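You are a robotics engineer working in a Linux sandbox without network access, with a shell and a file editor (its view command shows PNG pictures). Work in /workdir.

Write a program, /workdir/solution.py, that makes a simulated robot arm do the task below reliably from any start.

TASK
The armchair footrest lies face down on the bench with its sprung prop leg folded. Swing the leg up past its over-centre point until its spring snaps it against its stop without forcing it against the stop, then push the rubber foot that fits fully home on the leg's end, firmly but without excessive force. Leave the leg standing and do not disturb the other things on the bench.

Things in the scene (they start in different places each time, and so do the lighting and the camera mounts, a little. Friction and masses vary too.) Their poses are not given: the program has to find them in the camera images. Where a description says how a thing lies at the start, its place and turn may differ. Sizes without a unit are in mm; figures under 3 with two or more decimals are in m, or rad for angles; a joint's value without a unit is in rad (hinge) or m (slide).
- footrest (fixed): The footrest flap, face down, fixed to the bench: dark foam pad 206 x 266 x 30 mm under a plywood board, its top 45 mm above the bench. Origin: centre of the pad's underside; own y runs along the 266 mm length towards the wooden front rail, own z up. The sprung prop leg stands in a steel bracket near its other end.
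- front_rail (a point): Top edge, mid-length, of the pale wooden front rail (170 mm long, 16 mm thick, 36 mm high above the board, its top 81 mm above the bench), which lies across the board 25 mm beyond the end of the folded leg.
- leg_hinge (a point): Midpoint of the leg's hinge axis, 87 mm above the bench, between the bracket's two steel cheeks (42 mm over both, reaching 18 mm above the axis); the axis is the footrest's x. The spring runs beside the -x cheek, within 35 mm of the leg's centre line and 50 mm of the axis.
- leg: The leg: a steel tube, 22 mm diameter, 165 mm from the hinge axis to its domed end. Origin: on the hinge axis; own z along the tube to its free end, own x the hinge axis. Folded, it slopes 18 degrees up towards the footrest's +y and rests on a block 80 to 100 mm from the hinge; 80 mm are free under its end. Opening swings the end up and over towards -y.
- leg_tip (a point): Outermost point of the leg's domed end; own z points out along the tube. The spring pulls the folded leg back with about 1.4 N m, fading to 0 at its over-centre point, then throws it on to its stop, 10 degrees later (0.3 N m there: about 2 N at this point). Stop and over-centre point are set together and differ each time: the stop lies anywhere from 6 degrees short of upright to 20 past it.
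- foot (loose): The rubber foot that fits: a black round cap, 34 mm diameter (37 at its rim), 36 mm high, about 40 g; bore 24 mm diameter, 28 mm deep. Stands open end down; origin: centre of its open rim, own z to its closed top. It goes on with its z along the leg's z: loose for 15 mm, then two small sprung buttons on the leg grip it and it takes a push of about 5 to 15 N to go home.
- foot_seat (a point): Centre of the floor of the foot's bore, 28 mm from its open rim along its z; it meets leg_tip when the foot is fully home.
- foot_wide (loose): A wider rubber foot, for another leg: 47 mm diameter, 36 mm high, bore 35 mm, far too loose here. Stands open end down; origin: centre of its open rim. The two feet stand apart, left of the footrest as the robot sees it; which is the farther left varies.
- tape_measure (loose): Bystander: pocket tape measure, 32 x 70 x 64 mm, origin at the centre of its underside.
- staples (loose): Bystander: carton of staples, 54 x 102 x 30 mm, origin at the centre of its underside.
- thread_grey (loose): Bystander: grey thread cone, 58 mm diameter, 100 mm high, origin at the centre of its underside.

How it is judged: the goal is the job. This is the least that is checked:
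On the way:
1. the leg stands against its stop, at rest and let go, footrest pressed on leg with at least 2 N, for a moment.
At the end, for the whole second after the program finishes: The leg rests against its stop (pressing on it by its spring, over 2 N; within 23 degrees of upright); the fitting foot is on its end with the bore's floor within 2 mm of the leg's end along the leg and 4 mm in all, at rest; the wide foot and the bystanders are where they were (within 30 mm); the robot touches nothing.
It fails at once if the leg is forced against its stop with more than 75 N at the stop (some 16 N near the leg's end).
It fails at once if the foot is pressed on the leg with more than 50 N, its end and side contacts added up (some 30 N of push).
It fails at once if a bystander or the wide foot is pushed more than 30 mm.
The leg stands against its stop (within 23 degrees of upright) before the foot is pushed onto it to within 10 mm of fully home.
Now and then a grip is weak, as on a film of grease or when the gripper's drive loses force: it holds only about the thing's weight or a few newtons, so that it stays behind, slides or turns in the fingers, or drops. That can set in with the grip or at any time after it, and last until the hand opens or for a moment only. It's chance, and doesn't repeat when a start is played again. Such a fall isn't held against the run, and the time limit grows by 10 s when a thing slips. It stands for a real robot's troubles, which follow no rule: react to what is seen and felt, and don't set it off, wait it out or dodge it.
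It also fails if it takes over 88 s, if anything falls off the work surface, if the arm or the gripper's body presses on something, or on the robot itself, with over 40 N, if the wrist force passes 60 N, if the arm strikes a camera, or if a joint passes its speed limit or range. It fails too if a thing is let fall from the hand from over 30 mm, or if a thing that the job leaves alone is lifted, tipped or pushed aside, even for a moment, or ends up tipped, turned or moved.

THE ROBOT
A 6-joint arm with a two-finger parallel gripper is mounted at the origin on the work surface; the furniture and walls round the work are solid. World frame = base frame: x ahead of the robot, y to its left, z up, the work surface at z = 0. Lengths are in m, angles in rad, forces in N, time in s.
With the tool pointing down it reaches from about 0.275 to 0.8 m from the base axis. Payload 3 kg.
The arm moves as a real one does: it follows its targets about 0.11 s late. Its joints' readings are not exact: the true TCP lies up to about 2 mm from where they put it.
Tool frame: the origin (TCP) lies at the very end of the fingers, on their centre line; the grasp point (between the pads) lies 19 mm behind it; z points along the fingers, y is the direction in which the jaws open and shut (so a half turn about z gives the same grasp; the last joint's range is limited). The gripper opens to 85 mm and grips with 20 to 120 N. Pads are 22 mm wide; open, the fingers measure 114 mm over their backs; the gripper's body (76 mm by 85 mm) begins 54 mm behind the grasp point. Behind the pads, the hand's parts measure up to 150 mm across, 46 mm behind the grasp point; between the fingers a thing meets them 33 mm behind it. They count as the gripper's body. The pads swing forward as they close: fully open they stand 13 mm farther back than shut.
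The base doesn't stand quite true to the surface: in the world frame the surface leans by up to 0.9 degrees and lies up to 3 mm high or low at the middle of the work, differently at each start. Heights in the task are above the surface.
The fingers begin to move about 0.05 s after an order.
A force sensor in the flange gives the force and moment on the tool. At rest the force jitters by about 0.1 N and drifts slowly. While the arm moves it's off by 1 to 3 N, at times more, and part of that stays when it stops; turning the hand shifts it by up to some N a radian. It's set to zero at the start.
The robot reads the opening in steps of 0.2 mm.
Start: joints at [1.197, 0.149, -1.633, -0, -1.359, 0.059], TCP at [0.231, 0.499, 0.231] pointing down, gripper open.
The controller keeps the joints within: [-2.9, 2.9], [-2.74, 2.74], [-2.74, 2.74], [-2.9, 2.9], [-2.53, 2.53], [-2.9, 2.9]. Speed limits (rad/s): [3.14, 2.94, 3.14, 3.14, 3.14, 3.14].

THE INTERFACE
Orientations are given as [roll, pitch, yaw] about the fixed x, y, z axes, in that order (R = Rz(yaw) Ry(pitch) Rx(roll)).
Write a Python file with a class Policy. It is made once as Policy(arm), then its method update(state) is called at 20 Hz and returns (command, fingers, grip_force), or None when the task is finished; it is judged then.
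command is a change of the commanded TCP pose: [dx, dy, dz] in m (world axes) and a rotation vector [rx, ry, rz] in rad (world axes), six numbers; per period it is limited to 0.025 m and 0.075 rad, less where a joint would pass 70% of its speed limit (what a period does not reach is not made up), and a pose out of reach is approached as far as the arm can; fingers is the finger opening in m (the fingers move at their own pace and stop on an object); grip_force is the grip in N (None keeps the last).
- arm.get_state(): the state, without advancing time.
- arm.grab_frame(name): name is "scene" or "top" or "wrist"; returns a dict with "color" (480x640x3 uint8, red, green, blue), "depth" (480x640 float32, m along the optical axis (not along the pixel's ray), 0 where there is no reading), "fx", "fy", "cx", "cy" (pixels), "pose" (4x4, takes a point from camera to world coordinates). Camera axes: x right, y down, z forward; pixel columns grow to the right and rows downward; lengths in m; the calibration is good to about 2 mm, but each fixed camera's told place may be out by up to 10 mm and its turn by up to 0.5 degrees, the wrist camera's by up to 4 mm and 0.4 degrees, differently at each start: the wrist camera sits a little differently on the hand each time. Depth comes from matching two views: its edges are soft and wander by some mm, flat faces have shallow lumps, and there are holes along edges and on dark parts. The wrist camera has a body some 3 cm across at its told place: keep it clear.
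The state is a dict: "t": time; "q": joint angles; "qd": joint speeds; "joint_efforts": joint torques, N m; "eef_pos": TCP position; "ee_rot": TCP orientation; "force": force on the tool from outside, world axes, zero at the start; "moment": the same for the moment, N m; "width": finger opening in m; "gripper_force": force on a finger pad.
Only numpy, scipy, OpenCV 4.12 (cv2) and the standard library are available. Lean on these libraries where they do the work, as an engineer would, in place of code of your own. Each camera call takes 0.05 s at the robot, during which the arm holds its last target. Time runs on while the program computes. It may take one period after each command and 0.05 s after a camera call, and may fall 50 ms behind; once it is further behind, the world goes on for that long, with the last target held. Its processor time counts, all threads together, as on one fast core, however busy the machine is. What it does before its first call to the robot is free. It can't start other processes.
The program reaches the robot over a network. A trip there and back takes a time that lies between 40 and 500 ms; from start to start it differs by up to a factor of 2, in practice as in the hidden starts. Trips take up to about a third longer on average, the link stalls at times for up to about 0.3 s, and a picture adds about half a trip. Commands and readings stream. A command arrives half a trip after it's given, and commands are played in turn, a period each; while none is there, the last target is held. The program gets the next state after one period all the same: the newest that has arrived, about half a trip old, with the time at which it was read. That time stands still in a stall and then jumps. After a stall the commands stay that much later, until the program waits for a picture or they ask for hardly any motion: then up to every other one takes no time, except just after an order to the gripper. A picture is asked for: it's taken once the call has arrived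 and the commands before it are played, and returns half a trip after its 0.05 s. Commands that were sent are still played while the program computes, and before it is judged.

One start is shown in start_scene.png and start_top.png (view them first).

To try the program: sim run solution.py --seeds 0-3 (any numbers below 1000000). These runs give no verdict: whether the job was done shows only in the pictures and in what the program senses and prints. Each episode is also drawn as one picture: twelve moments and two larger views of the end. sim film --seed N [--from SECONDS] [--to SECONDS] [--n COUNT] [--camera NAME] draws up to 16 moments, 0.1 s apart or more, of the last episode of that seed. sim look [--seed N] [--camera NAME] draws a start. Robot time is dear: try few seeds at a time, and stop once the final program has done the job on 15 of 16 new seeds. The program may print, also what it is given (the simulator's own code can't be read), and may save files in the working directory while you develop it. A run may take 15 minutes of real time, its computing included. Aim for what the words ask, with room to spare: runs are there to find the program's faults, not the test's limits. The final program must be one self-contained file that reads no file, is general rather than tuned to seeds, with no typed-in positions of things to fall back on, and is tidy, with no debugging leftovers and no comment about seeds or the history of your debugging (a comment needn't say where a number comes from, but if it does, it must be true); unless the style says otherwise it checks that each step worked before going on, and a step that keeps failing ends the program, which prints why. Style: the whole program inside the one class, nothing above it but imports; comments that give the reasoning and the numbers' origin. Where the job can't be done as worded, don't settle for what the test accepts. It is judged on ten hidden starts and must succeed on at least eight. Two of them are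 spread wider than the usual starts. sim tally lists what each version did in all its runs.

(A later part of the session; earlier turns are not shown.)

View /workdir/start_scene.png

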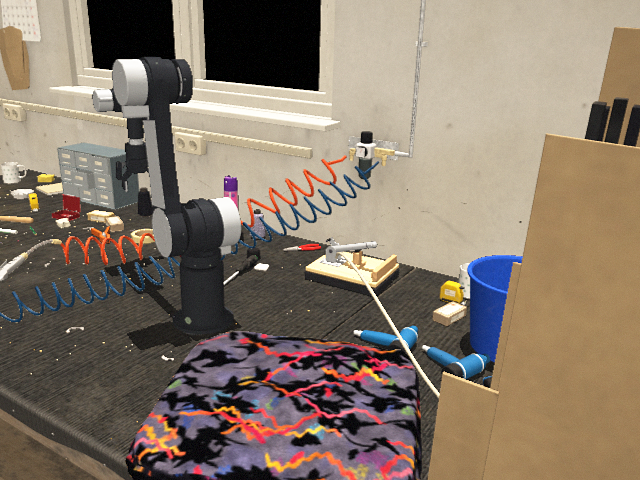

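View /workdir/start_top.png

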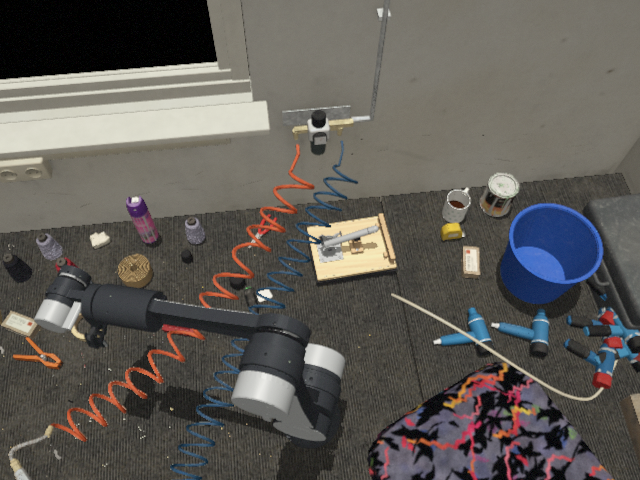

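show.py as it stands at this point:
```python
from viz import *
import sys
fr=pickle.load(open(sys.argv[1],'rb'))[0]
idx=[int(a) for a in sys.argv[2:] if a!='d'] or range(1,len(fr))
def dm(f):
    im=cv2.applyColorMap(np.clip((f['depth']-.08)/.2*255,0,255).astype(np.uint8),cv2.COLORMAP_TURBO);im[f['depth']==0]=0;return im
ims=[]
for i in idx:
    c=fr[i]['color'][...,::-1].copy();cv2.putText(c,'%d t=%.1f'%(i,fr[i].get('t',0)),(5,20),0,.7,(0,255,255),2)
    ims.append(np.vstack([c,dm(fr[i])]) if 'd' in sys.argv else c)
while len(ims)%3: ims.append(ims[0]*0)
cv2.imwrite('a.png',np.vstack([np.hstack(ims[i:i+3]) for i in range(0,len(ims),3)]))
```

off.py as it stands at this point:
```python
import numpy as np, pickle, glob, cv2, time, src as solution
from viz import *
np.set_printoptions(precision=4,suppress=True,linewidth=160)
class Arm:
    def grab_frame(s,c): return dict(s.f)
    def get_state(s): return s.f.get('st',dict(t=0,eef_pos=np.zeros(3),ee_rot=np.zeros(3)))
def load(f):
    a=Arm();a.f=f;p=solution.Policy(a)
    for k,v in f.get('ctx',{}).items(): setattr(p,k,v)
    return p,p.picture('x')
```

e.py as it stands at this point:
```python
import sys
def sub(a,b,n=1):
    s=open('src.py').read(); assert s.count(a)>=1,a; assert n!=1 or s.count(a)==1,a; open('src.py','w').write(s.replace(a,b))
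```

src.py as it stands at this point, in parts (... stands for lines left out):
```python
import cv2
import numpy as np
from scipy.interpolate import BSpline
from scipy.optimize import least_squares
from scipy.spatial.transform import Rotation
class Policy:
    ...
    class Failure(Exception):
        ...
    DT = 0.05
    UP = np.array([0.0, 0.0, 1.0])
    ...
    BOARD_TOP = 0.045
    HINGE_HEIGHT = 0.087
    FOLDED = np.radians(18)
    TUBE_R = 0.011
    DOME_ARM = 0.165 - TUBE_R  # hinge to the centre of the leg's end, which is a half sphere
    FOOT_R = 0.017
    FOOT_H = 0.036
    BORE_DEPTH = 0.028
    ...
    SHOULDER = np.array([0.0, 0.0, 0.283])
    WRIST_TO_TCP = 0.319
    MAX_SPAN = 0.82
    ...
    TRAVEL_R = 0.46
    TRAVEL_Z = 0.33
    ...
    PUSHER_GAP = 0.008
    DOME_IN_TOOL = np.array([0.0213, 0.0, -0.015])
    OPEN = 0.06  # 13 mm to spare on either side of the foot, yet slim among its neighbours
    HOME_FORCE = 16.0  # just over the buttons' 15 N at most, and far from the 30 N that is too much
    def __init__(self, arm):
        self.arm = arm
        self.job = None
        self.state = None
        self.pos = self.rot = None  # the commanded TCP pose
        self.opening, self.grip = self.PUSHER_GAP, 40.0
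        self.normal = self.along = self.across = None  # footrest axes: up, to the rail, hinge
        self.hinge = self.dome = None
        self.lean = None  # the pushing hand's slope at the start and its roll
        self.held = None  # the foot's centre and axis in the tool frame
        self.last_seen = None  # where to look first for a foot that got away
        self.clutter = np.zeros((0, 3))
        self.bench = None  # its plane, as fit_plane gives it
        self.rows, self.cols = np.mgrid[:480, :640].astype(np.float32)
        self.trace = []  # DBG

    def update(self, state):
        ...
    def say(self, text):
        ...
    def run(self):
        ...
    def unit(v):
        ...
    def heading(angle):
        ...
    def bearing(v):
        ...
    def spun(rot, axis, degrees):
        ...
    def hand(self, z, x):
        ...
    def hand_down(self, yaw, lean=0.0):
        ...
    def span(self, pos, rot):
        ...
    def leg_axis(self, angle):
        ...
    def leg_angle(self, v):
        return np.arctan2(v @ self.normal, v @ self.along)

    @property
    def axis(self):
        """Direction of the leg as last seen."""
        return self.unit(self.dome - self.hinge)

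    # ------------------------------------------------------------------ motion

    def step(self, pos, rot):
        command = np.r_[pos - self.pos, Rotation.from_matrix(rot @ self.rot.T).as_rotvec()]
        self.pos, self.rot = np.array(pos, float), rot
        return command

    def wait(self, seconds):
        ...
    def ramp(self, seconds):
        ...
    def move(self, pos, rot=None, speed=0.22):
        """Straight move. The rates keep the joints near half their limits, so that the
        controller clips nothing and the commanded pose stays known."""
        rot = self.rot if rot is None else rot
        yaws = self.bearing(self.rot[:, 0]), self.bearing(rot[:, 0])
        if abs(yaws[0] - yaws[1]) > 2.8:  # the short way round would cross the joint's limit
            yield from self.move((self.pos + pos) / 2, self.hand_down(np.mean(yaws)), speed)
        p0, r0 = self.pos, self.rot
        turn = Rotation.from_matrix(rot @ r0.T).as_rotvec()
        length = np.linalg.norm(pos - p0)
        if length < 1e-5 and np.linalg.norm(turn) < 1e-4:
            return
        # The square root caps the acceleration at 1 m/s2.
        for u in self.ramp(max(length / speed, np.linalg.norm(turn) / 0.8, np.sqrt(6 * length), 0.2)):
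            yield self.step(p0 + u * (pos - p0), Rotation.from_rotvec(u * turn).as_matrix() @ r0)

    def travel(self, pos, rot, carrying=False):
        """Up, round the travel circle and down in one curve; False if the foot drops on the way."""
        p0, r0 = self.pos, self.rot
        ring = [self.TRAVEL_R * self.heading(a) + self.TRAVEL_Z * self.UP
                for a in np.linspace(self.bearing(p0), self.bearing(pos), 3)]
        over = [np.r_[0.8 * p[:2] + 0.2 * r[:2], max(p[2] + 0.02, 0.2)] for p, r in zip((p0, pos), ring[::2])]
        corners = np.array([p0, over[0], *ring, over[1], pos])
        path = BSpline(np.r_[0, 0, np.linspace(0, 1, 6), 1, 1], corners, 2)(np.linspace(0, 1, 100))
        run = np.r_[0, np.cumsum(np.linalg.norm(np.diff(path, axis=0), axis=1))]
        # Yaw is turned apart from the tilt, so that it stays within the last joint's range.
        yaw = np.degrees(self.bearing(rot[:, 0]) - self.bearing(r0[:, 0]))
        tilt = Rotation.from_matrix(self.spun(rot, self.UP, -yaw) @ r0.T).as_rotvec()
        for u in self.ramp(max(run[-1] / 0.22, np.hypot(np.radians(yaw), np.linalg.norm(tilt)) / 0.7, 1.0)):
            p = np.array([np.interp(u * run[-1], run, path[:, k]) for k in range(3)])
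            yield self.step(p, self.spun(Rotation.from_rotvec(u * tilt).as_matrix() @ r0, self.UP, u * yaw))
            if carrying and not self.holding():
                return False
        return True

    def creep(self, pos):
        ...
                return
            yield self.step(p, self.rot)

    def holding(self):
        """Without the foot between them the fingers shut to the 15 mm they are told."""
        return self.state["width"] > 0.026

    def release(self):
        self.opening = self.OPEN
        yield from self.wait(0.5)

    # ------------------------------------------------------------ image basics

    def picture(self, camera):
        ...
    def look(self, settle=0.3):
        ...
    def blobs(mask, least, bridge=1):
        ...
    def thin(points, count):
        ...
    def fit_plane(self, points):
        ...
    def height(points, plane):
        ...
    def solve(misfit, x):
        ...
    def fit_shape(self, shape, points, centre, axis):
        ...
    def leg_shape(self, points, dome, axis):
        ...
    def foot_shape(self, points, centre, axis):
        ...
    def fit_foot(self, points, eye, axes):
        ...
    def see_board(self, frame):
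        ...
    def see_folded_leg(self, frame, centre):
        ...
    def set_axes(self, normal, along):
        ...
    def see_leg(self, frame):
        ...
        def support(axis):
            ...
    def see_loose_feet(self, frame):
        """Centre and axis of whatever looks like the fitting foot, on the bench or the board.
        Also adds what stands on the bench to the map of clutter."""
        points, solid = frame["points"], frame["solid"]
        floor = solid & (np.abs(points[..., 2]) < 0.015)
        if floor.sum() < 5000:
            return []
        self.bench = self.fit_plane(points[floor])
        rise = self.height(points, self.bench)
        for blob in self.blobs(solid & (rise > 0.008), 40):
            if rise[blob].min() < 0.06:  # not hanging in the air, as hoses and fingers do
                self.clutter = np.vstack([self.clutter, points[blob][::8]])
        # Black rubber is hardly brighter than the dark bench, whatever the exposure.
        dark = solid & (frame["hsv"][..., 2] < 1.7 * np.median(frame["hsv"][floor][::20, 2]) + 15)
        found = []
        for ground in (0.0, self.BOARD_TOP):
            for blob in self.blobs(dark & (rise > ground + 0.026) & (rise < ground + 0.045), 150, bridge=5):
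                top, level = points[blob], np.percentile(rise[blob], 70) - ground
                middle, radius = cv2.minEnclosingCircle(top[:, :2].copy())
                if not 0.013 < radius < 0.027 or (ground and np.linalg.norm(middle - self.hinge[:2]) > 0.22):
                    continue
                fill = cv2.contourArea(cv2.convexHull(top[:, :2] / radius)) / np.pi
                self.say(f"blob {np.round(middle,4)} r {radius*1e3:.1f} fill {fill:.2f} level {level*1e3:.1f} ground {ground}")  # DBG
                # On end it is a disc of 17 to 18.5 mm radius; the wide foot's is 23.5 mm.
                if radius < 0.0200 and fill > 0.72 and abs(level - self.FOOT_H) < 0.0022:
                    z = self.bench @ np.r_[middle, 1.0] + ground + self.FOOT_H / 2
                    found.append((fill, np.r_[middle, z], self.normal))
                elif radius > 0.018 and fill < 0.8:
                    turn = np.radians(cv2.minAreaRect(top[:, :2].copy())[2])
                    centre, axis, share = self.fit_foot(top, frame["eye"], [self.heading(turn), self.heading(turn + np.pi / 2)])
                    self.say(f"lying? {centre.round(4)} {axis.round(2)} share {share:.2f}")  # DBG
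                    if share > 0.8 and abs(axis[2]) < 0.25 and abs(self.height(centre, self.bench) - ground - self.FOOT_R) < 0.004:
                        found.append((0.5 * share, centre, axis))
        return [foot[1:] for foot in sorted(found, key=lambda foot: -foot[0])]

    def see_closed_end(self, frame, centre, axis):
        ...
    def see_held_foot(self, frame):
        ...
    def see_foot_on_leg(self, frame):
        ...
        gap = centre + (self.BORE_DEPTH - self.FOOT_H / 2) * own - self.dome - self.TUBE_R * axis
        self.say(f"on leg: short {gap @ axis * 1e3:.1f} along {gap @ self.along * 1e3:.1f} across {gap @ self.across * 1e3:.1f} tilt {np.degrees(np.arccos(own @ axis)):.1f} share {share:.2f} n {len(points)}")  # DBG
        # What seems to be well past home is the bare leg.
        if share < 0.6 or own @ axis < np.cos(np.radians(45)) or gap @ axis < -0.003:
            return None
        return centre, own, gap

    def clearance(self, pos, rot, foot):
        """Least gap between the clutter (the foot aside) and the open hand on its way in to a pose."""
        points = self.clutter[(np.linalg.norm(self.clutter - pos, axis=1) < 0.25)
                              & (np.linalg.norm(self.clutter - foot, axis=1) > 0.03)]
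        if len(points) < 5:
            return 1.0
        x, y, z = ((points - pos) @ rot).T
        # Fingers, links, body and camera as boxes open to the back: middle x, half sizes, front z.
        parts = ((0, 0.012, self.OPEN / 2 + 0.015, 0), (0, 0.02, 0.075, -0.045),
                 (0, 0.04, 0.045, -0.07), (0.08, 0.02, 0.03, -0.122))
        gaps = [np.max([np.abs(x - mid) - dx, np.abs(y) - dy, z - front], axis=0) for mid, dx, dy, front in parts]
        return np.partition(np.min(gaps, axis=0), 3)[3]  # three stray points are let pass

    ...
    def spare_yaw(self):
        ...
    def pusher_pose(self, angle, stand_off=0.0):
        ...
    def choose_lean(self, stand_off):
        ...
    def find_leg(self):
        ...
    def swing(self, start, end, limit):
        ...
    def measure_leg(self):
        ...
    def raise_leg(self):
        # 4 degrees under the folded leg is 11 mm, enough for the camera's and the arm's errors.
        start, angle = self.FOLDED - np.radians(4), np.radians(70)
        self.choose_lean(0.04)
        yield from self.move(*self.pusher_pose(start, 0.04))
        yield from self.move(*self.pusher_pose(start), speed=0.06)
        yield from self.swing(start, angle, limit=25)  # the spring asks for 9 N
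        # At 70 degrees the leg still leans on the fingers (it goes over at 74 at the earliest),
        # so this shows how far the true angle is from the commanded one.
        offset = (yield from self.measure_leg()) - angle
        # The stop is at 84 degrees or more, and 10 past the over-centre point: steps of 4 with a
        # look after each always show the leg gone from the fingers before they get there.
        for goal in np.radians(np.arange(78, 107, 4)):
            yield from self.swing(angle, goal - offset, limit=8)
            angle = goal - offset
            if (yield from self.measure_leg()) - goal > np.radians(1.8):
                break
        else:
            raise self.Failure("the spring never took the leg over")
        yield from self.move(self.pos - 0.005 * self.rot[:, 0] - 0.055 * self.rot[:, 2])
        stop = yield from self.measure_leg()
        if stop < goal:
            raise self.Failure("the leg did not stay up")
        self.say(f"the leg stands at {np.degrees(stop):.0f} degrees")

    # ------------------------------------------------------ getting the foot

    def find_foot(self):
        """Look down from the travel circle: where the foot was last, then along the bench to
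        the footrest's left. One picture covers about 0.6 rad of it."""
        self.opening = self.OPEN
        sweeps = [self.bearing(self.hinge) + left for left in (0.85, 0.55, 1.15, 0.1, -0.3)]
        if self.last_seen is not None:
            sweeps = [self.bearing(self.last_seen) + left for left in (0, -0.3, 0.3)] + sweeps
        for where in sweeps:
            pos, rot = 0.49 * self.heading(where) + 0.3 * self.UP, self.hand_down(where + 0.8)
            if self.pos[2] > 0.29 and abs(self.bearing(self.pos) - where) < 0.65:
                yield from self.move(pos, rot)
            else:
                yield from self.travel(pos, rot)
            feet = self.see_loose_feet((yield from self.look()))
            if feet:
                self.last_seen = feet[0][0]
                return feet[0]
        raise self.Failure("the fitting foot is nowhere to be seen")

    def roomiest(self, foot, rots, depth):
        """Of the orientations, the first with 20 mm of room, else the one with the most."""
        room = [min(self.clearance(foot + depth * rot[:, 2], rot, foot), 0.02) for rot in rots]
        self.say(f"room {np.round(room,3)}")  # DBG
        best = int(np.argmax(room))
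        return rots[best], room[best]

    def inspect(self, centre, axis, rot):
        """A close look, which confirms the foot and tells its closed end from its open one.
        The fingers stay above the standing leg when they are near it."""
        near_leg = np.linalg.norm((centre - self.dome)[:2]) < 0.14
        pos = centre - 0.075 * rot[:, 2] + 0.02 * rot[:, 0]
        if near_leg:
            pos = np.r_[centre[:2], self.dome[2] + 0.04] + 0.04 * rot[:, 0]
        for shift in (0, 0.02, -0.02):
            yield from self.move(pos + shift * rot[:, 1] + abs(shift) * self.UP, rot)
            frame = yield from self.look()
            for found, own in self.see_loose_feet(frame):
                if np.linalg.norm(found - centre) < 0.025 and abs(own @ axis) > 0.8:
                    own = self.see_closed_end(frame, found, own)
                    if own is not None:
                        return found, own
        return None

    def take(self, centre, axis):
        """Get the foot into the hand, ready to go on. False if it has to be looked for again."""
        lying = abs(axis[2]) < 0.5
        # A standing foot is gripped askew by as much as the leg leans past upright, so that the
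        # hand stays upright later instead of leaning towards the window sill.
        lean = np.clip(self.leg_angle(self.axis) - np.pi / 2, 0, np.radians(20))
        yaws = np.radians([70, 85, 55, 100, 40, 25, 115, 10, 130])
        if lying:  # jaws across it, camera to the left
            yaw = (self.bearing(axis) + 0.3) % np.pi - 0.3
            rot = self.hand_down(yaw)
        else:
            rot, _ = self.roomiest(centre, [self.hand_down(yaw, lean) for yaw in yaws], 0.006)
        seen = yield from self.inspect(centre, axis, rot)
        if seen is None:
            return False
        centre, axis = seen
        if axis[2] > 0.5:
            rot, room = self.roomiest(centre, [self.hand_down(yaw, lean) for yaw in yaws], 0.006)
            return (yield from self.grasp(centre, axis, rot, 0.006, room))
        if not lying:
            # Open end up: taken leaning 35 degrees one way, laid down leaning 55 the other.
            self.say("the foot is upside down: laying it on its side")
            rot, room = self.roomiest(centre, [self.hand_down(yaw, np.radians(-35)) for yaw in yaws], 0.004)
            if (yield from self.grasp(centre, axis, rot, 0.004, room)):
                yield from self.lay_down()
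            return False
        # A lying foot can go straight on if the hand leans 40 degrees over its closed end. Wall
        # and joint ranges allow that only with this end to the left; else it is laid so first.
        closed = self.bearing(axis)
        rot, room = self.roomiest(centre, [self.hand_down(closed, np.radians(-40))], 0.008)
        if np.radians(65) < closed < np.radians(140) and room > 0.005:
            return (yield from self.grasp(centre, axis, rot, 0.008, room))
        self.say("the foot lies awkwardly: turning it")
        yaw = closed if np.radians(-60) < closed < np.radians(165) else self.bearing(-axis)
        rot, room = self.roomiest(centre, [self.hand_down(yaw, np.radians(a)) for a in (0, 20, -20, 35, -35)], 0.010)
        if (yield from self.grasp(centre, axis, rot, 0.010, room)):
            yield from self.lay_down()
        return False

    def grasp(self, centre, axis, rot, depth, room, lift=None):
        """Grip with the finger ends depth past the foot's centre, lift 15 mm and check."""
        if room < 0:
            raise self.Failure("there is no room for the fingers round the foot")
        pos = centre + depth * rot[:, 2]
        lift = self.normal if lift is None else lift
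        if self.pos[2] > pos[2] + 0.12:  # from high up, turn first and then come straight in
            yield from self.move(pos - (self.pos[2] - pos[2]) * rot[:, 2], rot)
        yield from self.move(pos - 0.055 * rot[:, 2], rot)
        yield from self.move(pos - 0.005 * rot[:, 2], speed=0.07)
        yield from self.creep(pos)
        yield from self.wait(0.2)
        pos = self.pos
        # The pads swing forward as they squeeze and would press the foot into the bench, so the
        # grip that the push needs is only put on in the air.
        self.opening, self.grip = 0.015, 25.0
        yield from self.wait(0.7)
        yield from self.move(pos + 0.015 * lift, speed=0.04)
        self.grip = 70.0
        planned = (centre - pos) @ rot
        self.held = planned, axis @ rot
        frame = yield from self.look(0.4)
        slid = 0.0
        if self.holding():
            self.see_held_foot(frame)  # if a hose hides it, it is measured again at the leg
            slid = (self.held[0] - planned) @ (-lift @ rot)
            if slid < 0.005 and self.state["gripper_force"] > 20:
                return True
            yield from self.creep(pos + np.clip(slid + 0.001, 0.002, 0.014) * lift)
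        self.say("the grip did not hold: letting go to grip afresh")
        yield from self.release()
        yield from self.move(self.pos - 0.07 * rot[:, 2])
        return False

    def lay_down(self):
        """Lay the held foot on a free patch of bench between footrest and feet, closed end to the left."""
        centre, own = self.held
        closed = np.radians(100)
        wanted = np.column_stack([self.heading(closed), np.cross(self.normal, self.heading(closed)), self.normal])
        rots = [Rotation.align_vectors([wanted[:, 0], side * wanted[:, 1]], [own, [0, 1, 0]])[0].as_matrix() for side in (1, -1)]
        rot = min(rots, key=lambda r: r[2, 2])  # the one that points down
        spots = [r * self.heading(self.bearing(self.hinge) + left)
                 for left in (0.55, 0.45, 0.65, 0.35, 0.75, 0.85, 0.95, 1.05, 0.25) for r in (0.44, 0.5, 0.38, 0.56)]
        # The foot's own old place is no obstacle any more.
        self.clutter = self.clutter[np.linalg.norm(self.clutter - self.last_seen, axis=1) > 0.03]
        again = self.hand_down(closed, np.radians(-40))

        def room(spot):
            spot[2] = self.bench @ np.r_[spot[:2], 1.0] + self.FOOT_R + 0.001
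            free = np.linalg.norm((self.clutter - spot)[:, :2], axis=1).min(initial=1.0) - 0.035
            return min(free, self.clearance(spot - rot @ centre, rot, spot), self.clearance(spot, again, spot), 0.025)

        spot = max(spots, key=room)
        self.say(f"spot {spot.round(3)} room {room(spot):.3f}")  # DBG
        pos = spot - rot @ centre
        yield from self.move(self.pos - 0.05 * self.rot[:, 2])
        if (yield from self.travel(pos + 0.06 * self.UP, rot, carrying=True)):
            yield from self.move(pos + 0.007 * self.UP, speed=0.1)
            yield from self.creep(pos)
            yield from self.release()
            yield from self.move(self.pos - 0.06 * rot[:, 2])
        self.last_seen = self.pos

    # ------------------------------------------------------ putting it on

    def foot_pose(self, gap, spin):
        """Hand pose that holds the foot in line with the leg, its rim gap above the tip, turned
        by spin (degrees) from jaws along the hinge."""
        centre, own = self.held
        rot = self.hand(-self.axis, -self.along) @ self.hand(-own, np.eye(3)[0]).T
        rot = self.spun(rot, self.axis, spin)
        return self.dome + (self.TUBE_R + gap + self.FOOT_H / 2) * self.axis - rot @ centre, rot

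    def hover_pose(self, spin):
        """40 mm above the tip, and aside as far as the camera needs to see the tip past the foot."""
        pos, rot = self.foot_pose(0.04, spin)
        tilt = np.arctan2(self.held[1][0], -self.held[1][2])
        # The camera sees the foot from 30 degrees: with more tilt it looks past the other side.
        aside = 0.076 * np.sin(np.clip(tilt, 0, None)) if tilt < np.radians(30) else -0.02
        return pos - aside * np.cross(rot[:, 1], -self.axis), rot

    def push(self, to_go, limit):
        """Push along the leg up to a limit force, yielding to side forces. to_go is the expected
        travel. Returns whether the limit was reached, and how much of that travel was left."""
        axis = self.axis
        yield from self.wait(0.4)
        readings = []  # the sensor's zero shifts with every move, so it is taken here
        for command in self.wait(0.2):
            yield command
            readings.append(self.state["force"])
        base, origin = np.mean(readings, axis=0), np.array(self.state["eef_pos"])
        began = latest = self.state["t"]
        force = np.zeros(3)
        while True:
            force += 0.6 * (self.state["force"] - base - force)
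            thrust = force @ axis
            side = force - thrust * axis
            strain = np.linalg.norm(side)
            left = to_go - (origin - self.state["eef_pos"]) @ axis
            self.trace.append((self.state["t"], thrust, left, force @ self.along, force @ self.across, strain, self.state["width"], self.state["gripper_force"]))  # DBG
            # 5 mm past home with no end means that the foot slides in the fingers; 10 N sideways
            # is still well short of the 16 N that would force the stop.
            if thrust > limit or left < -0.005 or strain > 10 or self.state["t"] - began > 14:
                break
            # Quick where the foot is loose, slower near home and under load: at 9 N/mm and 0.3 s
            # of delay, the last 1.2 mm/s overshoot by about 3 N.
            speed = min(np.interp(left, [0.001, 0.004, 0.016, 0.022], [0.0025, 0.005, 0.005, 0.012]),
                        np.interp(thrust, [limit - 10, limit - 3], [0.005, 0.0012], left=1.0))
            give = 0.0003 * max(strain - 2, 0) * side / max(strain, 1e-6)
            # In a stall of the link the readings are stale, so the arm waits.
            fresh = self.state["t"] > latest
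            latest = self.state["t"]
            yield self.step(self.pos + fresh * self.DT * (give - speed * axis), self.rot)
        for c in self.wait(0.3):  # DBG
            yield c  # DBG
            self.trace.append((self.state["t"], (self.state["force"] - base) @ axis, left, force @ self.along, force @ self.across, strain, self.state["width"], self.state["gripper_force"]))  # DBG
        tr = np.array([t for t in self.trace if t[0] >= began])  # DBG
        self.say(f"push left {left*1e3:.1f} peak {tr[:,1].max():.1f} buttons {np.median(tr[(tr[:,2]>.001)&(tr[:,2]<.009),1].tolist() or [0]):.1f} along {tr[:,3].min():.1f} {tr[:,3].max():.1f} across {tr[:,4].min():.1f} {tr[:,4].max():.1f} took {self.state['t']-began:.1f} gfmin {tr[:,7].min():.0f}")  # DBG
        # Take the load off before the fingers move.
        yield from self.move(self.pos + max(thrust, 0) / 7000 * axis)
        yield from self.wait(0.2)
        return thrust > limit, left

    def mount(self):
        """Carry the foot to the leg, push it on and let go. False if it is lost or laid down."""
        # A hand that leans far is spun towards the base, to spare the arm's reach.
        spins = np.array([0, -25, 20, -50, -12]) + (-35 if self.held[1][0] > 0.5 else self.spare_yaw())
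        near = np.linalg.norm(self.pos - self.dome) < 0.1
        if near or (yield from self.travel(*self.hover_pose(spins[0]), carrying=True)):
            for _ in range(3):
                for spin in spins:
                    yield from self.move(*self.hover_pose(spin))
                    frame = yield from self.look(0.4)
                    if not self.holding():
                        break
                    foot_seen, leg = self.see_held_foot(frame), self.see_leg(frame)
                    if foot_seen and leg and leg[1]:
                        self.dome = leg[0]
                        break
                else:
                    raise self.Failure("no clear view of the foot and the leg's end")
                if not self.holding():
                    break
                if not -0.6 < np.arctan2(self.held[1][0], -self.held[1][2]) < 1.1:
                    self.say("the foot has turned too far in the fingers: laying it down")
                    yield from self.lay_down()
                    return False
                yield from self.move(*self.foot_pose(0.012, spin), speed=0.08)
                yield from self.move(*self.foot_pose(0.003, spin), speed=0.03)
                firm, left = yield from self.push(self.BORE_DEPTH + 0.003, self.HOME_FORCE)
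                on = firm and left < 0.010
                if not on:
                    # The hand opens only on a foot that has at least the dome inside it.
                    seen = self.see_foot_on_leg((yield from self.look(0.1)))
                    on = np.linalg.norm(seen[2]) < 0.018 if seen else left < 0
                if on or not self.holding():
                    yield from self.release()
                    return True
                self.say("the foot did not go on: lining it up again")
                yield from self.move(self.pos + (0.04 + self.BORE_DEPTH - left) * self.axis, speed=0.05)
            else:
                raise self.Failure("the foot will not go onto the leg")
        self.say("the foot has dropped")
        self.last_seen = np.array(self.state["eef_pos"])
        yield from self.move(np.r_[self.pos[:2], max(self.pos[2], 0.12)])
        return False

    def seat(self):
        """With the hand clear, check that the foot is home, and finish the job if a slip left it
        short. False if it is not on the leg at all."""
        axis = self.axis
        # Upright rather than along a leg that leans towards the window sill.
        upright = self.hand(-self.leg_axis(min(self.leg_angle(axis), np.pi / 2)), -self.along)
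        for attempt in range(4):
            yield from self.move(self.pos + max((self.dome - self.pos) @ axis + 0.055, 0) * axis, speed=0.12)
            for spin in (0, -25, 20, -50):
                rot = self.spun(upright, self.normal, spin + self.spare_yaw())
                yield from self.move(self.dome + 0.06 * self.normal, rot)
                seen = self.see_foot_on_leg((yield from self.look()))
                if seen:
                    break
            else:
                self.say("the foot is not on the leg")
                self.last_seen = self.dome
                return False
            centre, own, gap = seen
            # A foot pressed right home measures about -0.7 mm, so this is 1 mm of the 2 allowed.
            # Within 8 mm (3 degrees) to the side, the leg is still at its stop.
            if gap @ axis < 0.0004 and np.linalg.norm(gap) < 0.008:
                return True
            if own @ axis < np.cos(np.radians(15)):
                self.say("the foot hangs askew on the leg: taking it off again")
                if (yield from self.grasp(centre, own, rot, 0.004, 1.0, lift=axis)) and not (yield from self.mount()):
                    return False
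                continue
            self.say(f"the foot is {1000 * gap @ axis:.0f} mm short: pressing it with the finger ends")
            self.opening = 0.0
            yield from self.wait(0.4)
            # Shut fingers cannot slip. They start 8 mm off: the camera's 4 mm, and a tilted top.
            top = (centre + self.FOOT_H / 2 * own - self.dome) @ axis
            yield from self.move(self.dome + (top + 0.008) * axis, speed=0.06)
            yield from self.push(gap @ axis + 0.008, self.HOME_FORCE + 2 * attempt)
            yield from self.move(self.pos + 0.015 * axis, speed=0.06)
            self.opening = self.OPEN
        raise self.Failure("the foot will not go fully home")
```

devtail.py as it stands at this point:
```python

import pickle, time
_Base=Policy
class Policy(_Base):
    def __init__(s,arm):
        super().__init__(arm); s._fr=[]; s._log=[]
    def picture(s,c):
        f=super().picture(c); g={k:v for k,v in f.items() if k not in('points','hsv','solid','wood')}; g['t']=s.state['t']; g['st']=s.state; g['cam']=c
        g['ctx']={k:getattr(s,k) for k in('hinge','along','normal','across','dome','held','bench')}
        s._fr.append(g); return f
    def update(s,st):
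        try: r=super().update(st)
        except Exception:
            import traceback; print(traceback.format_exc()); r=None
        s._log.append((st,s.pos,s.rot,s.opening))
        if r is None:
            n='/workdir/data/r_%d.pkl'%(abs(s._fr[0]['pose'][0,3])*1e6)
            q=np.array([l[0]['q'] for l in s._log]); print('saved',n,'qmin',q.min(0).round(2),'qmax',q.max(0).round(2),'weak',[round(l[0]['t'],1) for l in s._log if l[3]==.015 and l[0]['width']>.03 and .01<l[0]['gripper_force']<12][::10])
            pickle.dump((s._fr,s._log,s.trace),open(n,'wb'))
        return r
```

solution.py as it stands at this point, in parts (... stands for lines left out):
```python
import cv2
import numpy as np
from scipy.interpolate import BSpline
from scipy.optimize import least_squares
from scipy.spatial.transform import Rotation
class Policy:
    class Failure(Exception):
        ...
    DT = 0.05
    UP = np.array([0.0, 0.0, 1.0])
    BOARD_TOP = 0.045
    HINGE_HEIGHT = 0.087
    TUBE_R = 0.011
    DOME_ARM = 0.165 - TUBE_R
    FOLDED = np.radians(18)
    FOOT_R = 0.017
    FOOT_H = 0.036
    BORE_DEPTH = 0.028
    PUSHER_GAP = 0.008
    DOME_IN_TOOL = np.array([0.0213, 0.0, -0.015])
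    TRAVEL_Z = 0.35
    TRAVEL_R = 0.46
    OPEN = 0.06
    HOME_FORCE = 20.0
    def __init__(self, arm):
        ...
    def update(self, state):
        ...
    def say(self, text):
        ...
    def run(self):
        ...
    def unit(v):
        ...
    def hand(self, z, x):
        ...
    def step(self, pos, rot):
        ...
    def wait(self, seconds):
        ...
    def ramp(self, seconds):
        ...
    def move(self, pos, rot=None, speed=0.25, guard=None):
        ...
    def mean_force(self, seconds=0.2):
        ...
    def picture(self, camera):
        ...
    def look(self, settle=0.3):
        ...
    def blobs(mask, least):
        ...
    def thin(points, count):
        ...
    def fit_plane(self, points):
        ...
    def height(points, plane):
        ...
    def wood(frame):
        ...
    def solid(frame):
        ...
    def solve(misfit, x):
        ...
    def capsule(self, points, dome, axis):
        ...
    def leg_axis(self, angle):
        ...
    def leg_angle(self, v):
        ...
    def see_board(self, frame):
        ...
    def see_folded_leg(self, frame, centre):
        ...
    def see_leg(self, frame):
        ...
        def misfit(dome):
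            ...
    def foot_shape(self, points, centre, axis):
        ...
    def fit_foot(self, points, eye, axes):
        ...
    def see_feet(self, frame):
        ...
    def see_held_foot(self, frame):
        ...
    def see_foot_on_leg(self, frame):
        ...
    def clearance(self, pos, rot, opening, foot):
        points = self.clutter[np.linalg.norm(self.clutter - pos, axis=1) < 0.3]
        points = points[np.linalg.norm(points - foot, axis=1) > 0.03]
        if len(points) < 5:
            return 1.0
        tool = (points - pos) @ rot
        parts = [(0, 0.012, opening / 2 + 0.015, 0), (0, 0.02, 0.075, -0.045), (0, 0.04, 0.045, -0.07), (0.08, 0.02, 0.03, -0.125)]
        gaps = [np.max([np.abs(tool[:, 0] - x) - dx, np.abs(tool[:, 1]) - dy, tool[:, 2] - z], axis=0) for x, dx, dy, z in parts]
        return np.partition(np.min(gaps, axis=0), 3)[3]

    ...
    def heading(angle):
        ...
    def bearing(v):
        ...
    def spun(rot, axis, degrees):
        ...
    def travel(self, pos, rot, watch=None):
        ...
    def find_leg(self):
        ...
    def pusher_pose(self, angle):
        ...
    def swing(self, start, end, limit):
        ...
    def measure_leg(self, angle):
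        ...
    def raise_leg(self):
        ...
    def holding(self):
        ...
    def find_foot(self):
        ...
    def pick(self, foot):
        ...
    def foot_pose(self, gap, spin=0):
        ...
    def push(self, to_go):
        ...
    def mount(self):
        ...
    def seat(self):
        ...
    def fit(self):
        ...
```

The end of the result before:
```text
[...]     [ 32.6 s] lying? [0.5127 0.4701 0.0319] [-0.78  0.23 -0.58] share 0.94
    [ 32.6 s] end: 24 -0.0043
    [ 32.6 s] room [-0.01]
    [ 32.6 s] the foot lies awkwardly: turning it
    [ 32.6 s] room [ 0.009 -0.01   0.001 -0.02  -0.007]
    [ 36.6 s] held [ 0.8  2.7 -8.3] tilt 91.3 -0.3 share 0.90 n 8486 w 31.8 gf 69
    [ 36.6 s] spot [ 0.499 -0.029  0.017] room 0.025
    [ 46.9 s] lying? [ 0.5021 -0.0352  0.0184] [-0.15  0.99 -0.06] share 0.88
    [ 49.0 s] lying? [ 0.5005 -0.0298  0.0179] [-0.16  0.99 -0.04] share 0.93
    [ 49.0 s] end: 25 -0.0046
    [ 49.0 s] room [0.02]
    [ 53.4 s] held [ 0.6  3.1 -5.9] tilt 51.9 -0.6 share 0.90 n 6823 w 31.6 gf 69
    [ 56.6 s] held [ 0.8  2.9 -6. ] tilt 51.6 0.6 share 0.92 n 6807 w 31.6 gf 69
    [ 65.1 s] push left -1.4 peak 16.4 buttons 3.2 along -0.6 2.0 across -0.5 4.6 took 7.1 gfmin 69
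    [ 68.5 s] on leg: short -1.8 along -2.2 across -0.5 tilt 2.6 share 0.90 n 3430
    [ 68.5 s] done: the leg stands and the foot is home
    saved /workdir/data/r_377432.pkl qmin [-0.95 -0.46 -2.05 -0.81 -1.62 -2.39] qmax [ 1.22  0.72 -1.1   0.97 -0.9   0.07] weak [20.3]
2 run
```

```bash
cd /workdir; python3 -c "
import pickle
for n in ('431864','377432'): print([(i,round(f['t'],1)) for i,f in enumerate(pickle.load(open('data/r_%s.pkl'%n,'rb'))[0])])"; python3 show.py data/r_431864.pkl -3 -2 -1; cp a.png b.png; python3 show.py data/r_377432.pkl -7 -6 -5 -4 -3 -2;python3 -c "
import cv2,numpy as np;cv2.imwrite('a.png',np.vstack([cv2.imread('b.png'),cv2.imread('a.png')]))"
```

View /workdir/a.png

```text
[(0, 0.1), (1, 5.3), (2, 10.3), (3, 11.2), (4, 12.0), (5, 12.9), (6, 14.0), (7, 16.8), (8, 18.6), (9, 22.4), (10, 26.0), (11, 27.4), (12, 29.1)]
[(0, 0.1), (1, 5.7), (2, 10.7), (3, 11.7), (4, 12.8), (5, 16.1), (6, 17.7), (7, 21.9), (8, 25.9), (9, 27.3), (10, 29.1), (11, 30.4), (12, 32.6), (13, 36.6), (14, 45.5), (15, 46.9), (16, 49.0), (17, 53.4), (18, 56.6), (19, 68.5)]
```

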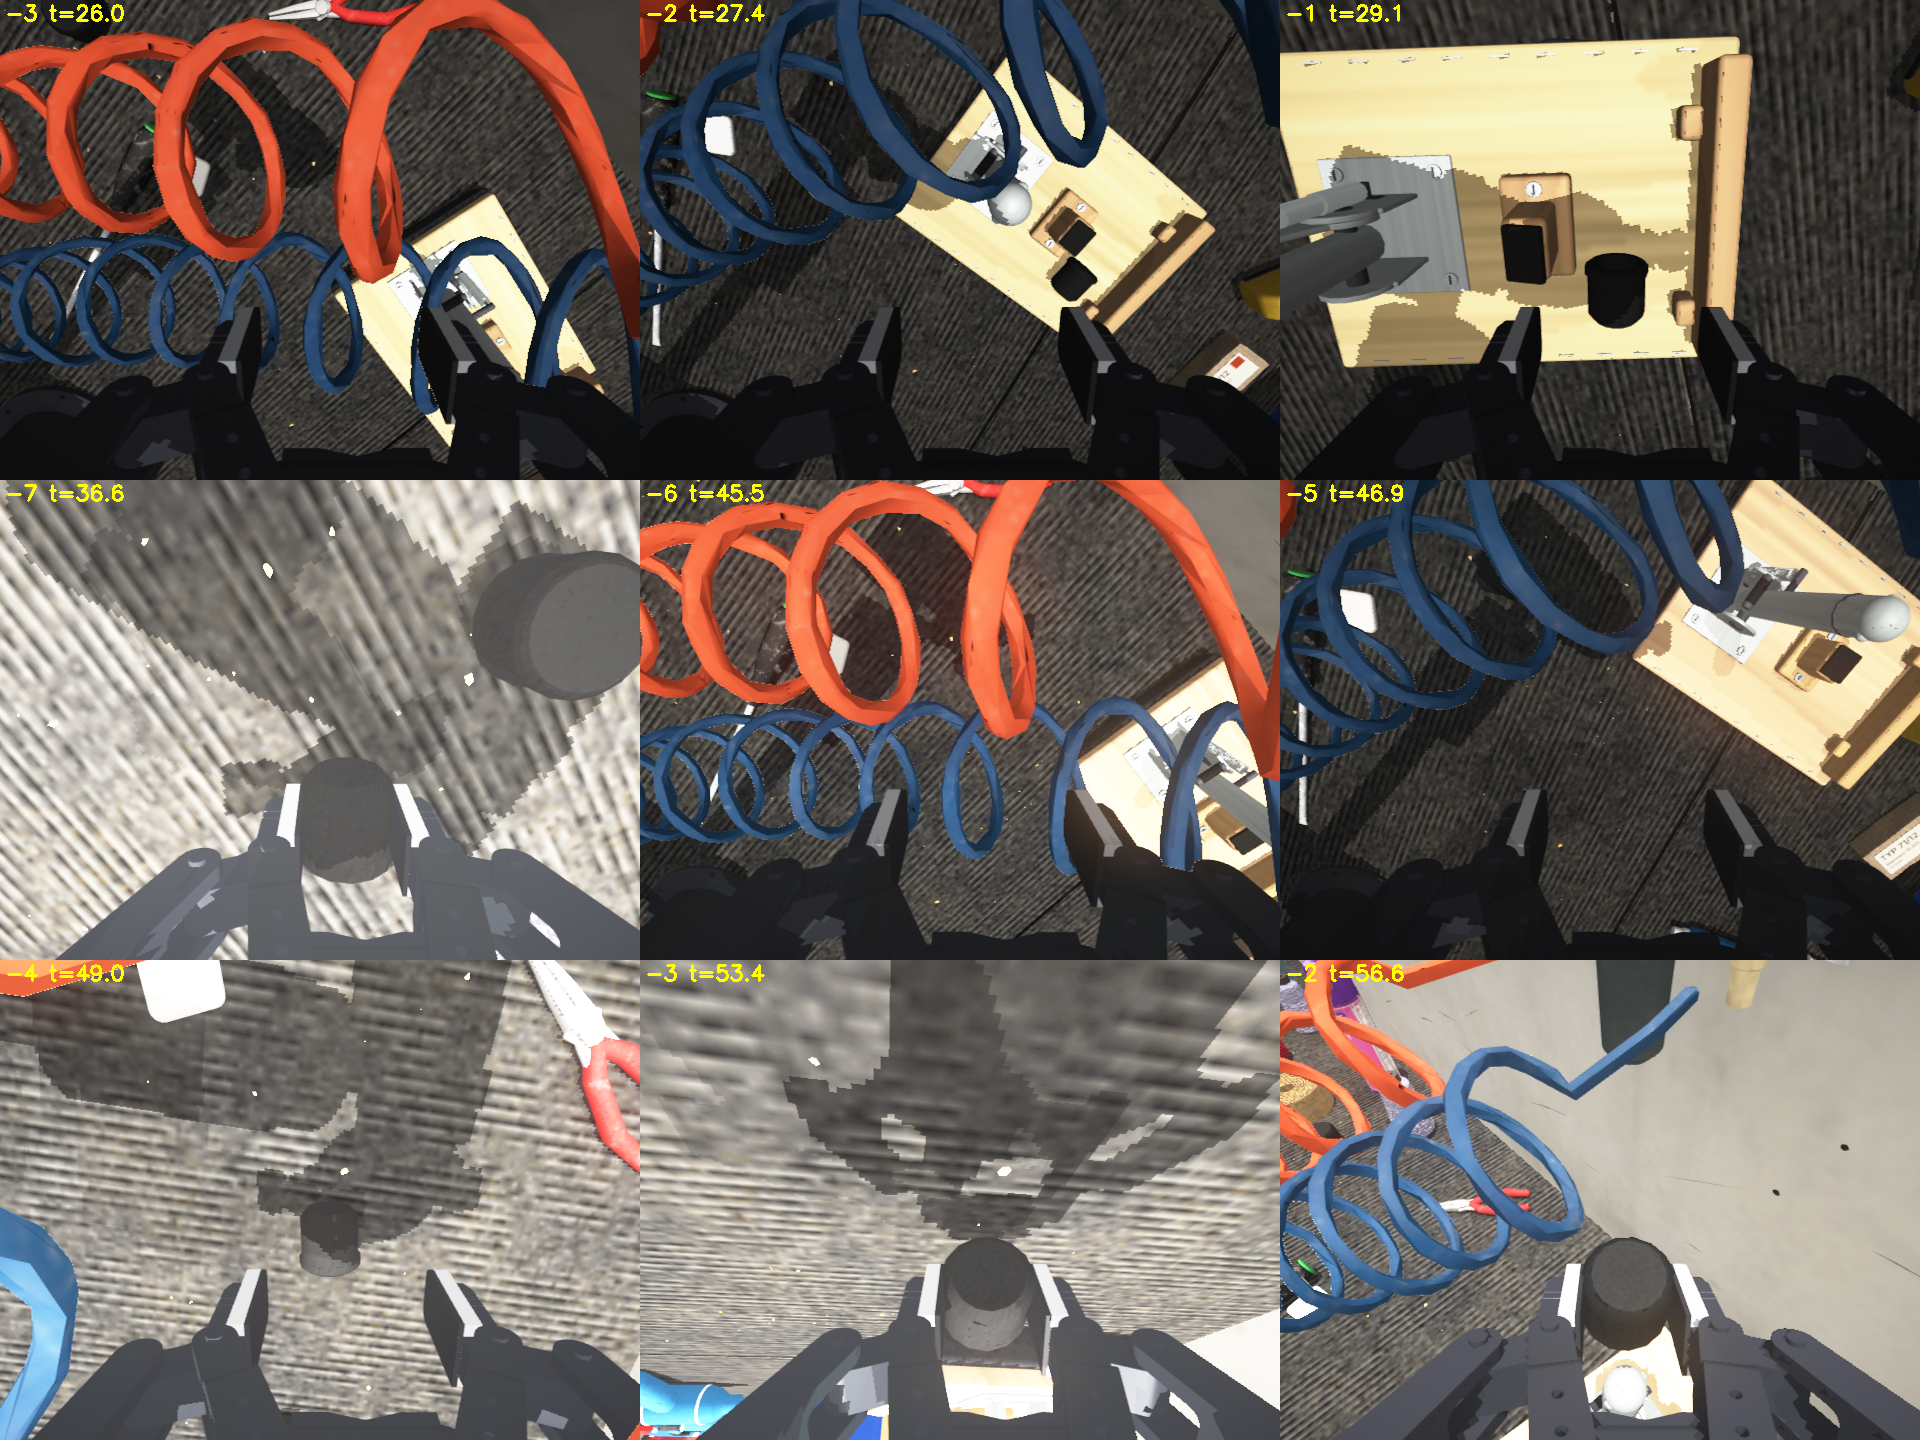

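```bash
cd /workdir; python3 - <<'E'
from off import *
p,f=load(pickle.load(open('data/r_377432.pkl','rb'))[0][0]);P=f['points'];h=f['hsv']
m=(f['depth']>0)&(h[...,0]>105)&(h[...,0]<125)&(h[...,1]>150)&(P[...,1]<-.5)&(P[...,2]>.15)
print(np.percentile(P[m],[0.5,5,50,95,99.5],axis=0))
from e import sub
s=open('src.py').read()
def between(a,b): i=s.index(a); return s[i:s.index(b,i)]
sub('''        self.last_seen = None  # where to look first for a foot that got away
''','''        self.dome_from_above = None  # the bare dome, measured from the pose of the final check
        self.last_seen = None  # where to look first for a foot that got away
        self.put = None  # centre and axis of a foot that the hand itself has just left
        self.doubtful = []  # places where a close look did not confirm the foot
''')
sub('''                    if share > 0.8 and abs(axis[2]) < 0.25 and abs(self.height(centre, self.bench) - ground - self.FOOT_R) < 0.004:
''','''                    # A tool's dark handle is as thick, but goes on past the foot's ends.
                    around = points[dark & (rise > ground + 0.02)]
                    around = around[np.linalg.norm(around - centre, axis=1) < 0.032]
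                    beyond = np.sum(np.abs((around - centre) @ axis) > self.FOOT_H / 2 + 0.005)
                    self.say(f"   beyond {beyond}/{len(around)}")  # DBG
                    if (share > 0.75 and beyond < 0.06 * len(around) and abs(axis[2]) < 0.25
                            and abs(self.height(centre, self.bench) - ground - self.FOOT_R) < 0.004):
''')
sub("def clearance(self, pos, rot, foot):","def clearance(self, pos, rot, foot, opening=OPEN):")
sub("(0, 0.012, self.OPEN / 2 + 0.015, 0)","(0, 0.012, opening / 2 + 0.015, 0)")
sub(between('''        yield from self.move(self.pos - 0.005 * self.rot[:, 0] - 0.055''','    # ------------------------------------------------------ getting'),'''        yield from self.move(self.pos - 0.005 * self.rot[:, 0] - 0.06 * self.rot[:, 2])
        for pose in self.check_poses():
            yield from self.move(*pose)
            seen = self.see_leg((yield from self.look()))
            if seen and seen[1] and self.leg_angle(seen[0] - self.hinge) > goal - np.radians(1):
                break
        else:
            raise self.Failure("the leg is not seen standing once let go")
        self.dome = self.dome_from_above = seen[0]
        self.clutter = np.linspace(self.hinge, self.dome, 20)[:, None] + self.TUBE_R * np.r_[np.eye(3), -np.eye(3)]
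        self.clutter = self.clutter.reshape(-1, 3)
        self.say(f"the leg stands at {np.degrees(self.leg_angle(self.axis)):.0f} degrees")

    def check_poses(self):
        """Views down onto the leg's end, each turned a little in case a hose is in the way. The
        hand is upright rather than along a leg that leans towards the window sill."""
        upright = self.hand(-self.normal, -self.along)
        return [(self.dome + 0.06 * self.normal, self.spun(upright, self.normal, spin + self.spare_yaw()))
                for spin in (0, -25, 20, -50, -12)]

''')
sub('''        self.opening = self.OPEN
        sweeps =''','''        self.opening = self.OPEN
        if self.put:
            foot, self.put = self.put, None
            return foot
        sweeps =''')
sub('''            feet = self.see_loose_feet((yield from self.look()))
            if feet:
                self.last_seen = feet[0][0]
                return feet[0]
''','''            for foot in self.see_loose_feet((yield from self.look())):
                if all(np.linalg.norm(foot[0] - place) > 0.025 for place in self.doubtful):
                    return foot
                second_best = foot
        if second_best:
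            return second_best
''')
sub('''        for where in sweeps:''','''        second_best = None
        for where in sweeps:''')
sub(between('    def roomiest(','    def inspect('),'''    def roomiest(self, foot, rots, depth):
        """Orientation, opening and room of the first way in with 20 mm to spare, else of the
        roomiest. In a tight spot the fingers open only 7 mm a side, at a price of 3 mm of room."""
        ways = [(rot, opening, min(self.clearance(foot + depth * rot[:, 2], rot, foot, opening), cap))
                for opening, cap in ((self.OPEN, 0.02), (0.048, 0.003)) for rot in rots]
        self.say(f"room {np.round([w[2] for w in ways],3)}")  # DBG
        return max(ways, key=lambda way: way[2])

'''.replace("In a tight spot the fingers open only 7 mm a side, at a price of 3 mm of room.","With under 3 mm of room the fingers may open less, to 7 mm a side."))
sub(between('''            rot, _ = self.roomiest(centre''','    def grasp('),'''            rot = self.roomiest(centre, [self.hand_down(yaw, lean) for yaw in yaws], 0.006)[0]
        self.last_seen = centre
        seen = yield from self.inspect(centre, axis, rot)
        if seen is None:
            self.doubtful.append(centre)
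            return False
        centre, axis = seen
        if axis[2] > 0.5:
            way = self.roomiest(centre, [self.hand_down(yaw, lean) for yaw in yaws], 0.006)
            return (yield from self.grasp(centre, axis, 0.006, *way))
        if lying:
            # It can go straight on if the hand leans 40 degrees over its closed end. Wall and
            # joint ranges allow that only with this end to the left; else it is laid so first.
            closed = self.bearing(axis)
            way = self.roomiest(centre, [self.hand_down(closed, np.radians(-40))], 0.008)
            if np.radians(65) < closed < np.radians(140) and way[2] > 0.004:
                return (yield from self.grasp(centre, axis, 0.008, *way))
            self.say("the foot lies awkwardly: turning it")
            yaw = closed if np.radians(-60) < closed < np.radians(165) else self.bearing(-axis)
            rots = [self.hand_down(yaw, np.radians(a)) for a in (0, 15, -15)]
            if np.radians(-30) < closed:  # or by its two ends, if the last joint reaches
                rots.append(self.hand_down(closed - np.pi / 2))
        else:
            # Open end up: taken leaning 35 degrees one way, it is laid down leaning 55 the other.
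            self.say("the foot is upside down: laying it on its side")
            rots = [self.hand_down(yaw, np.radians(-35)) for yaw in yaws]
        if (yield from self.grasp(centre, axis, 0.009, *self.roomiest(centre, rots, 0.009))):
            yield from self.lay_down()
        return False

''')
sub("def grasp(self, centre, axis, rot, depth, room, lift=None):","def grasp(self, centre, axis, depth, rot, opening, room, lift=None):")
sub('''        if room < 0:
            raise self.Failure("there is no room for the fingers round the foot")
''','''        if room < -0.002:  # the boxes that stand for the hand are that much too large
            raise self.Failure("there is no room for the fingers round the foot")
        self.opening = opening
''')
sub('''        yield from self.release()
        yield from self.move(self.pos - 0.07 * rot[:, 2])
        return False
''','''        yield from self.release(opening)
        yield from self.move(self.pos - 0.07 * rot[:, 2])
        self.put = centre, axis
        return False
''')
sub('''    def release(self):
        self.opening = self.OPEN''','''    def release(self, opening=OPEN):
        self.opening = opening''')
sub(between('        wanted = np.column_stack','        spots = ['),'''        # The foot's axis exactly so, and the fingers as nearly downwards as that allows.
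        rot = Rotation.align_vectors([self.heading(closed), -self.normal], [own, self.UP], [np.inf, 1])[0].as_matrix()
''')
sub('''            return min(free, self.clearance(spot - rot @ centre, rot, spot), self.clearance(spot, again, spot), 0.025)
''','''            off_board = np.linalg.norm((spot - self.hinge)[:2]) - 0.16
            return min(free, off_board, self.clearance(spot - rot @ centre, rot, spot),
                       self.clearance(spot, again, spot), 0.025)
''')
sub('''        yield from self.move(self.pos - 0.05 * self.rot[:, 2])
        if (yield from self.travel(pos + 0.06 * self.UP, rot, carrying=True)):''','''        if (yield from self.travel(pos + 0.06 * self.UP, rot, carrying=True)):''')
sub('''            yield from self.move(self.pos - 0.06 * rot[:, 2])
        self.last_seen = self.pos
''','''            yield from self.move(self.pos - 0.06 * rot[:, 2])
            self.put = spot, self.heading(closed)
        self.last_seen = self.pos
''')
sub('''        p0, r0 = self.pos, self.rot
        ring =''','''        if self.pos[2] < 0.28 and self.near_leg(self.pos):  # first straight up past it
            yield from self.move(np.r_[self.pos[:2], 0.29])
        p0, r0 = self.pos, self.rot
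        ring =''')
sub('''        near_leg = np.linalg.norm((centre - self.dome)[:2]) < 0.14
''','')
sub("        if near_leg:\n","        if self.near_leg(centre):\n")
sub('''    # ------------------------------------------------------------------ motion
''','''    def near_leg(self, pos):
        """Whether a hand there might touch the standing leg: the camera sticks out about 0.1 m."""
        return self.dome_from_above is not None and np.linalg.norm((pos - self.dome)[:2]) < 0.14

    # ------------------------------------------------------------------ motion
''')
sub(between('        near = np.linalg.norm(self.pos - self.dome) < 0.1','        self.say("the foot has dropped")'),'''        there = np.linalg.norm(self.pos - self.dome) < 0.1
        if there:  # it was taken off the leg just now
            yield from self.move(self.pos + 0.03 * self.axis, speed=0.06)
        else:
            yield from self.travel(*self.hover_pose(spins[0]), carrying=True)
        for _ in range(3):
            spin = yield from self.line_up(spins)
            if not self.holding():
                break
            if not np.radians(-35) < self.held_tilt() < np.radians(65):
                self.say("the foot has turned too far in the fingers: laying it down")
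                yield from self.lay_down()
                return False
            yield from self.move(*self.foot_pose(0.012, spin), speed=0.08)
            yield from self.move(*self.foot_pose(0.003, spin), speed=0.03)
            left = yield from self.push(self.BORE_DEPTH + 0.003, self.HOME_FORCE)
            # The hand opens only on a foot that has the whole dome inside it. If a hose hides
            # the foot, the distance pushed has to tell.
            frame = yield from self.look(0.1)
            on = left < 0.010
            if self.see_held_foot(frame):
                centre, own = self.held
                dome = (self.dome - frame["tcp"]) @ frame["rot"] - centre
                on = dome @ own > -self.FOOT_H / 2 and np.linalg.norm(np.cross(dome, own)) < 0.007
            if on or not self.holding():
                yield from self.release()
                return True
            self.say("the foot did not go on: lining it up again")
            yield from self.move(self.pos + (0.04 + self.BORE_DEPTH - left) * self.axis, speed=0.05)
        else:
            raise self.Failure("the foot will not go onto the leg")
''')
sub('''    def mount(self):''','''    def line_up(self, spins):
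        """Measure foot and dome in one picture; returns the spin from which both were seen. If
        hoses spoil every view, the earlier measurements serve: the dome guides in some mm."""
        for spin in spins:
            if not self.holding():
                return spin
            yield from self.move(*self.hover_pose(spin))
            frame = yield from self.look(0.4)
            foot_seen, leg = self.see_held_foot(frame), self.see_leg(frame)
            if foot_seen and leg and leg[1]:
                self.dome = leg[0]
                return spin
        return spins[0]

    def mount(self):''')
sub("Returns whether the limit was reached, and how much of that travel was left.","Returns how much of that travel was left.")
sub("return thrust > limit, left","return left")
sub('''        tilt = np.arctan2(self.held[1][0], -self.held[1][2])
''','''        tilt = self.held_tilt()
''')
sub('''    def foot_pose(self''','''    def held_tilt(self):
        """How far the foot's top is tipped from the hand's axis towards the camera."""
        return np.arctan2(self.held[1][0], -self.held[1][2])

    def foot_pose(self''')
sub("(-35 if self.held[1][0] > 0.5 else","(-35 if self.held_tilt() > np.radians(30) else")
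sub(between('''        axis = self.axis
        # Upright rather''','''                seen = self.see_foot_on_leg((yield from self.look()))
                if seen:'''),'''        # Seen from where the bare dome was measured, the camera's mounting error drops out.
        self.dome = self.dome_from_above
        axis = self.axis
        for attempt in range(4):
            yield from self.move(self.pos + max((self.dome - self.pos) @ axis + 0.055, 0) * axis, speed=0.12)
            for pos, rot in self.check_poses():
                yield from self.move(pos, rot)
''')
sub('''                if (yield from self.grasp(centre, own, rot, 0.004, 1.0, lift=axis)) and not (yield from self.mount()):
                    return False
                continue''','''                held = yield from self.grasp(centre, own, 0.004, rot, self.OPEN, room=1.0, lift=axis)
                self.put = None
                if held and not (yield from self.mount()):
                    return False
                self.dome = self.dome_from_above
                continue''')
E
sed -i "s/'held','bench')/'held','bench','dome_from_above')/" devtail.py
python3 - <<'E'
import sys; sys.path.insert(0,'/workdir')
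from off import *
for n,idx in (('431864',(10,11,12)),('377432',(9,10,11,12,15,16))):
    fr=pickle.load(open('data/r_%s.pkl'%n,'rb'))[0]
    for i in idx:
        p,f=load(fr[i]);p.say=lambda t:None if 'blob' in t else print('   ',t);t=time.time();print(i,p.see_loose_feet(f),round(time.time()-t,2))
E
```

```text
[[ 0.255  -0.9121  0.1505]
 [ 0.2631 -0.8938  0.1546]
 [ 0.4033 -0.8175  0.1905]
 [ 0.5044 -0.6454  0.2141]
 [ 0.5227 -0.6371  0.2208]]
    lying? [0.4508 0.2597 0.0216] [ 0.85 -0.52 -0.06] share 0.50
       beyond 6/1589
10 [] 0.16
    lying? [0.4014 0.1423 0.02  ] [ 0.91  0.4  -0.12] share 0.81
       beyond 25/597
    lying? [ 0.5105 -0.5223  0.0399] [ 0.6   0.79 -0.1 ] share 0.86
       beyond 0/665
    lying? [ 0.4409 -0.2967  0.0653] [-0.97  0.23 -0.1 ] share 0.86
       beyond 0/767
11 [(array([ 0.4409, -0.2967,  0.0653]), array([-0.9688,  0.2266, -0.1001])), (array([0.4014, 0.1423, 0.02  ]), array([ 0.9072,  0.4039, -0.1179]))] 0.29
    lying? [ 0.4415 -0.2993  0.0658] [-0.98  0.2  -0.08] share 0.94
       beyond 0/2589
12 [(array([ 0.4415, -0.2993,  0.0658]), array([-0.9759,  0.2037, -0.0779]))] 0.13
    lying? [0.0442 0.0029 0.0333] [1.   0.06 0.02] share 0.82
       beyond 0/647
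9 [] 0.11
    lying? [0.5469 0.2677 0.0195] [-0.87  0.49 -0.02] share 0.80
       beyond 0/1157
10 [(array([0.5469, 0.2677, 0.0195]), array([-0.8738,  0.4857, -0.0236]))] 0.13
    lying? [0.5206 0.3631 0.0231] [-0.92  0.38  0.  ] share 0.58
       beyond 0/1391
    lying? [0.5466 0.2687 0.0193] [-0.86  0.51 -0.02] share 0.85
       beyond 0/1180
11 [(array([0.5466, 0.2687, 0.0193]), array([-0.8609,  0.5083, -0.0205]))] 0.23
    lying? [0.5424 0.2723 0.0187] [-0.86  0.51 -0.03] share 0.94
       beyond 0/3285
    lying? [0.5127 0.4701 0.0319] [-0.78  0.23 -0.58] share 0.94
       beyond 0/1545
12 [(array([0.5424, 0.2723, 0.0187]), array([-0.8617,  0.5062, -0.0339]))] 0.14
    lying? [ 0.5021 -0.0352  0.0184] [-0.15  0.99 -0.06] share 0.88
       beyond 0/384
15 [(array([ 0.5021, -0.0352,  0.0184]), array([-0.148 ,  0.987 , -0.0626]))] 0.06
    lying? [ 0.5005 -0.0298  0.0179] [-0.16  0.99 -0.04] share 0.93
       beyond 0/3372
16 [(array([ 0.5005, -0.0298,  0.0179]), array([-0.1554,  0.987 , -0.0401]))] 0.1
```

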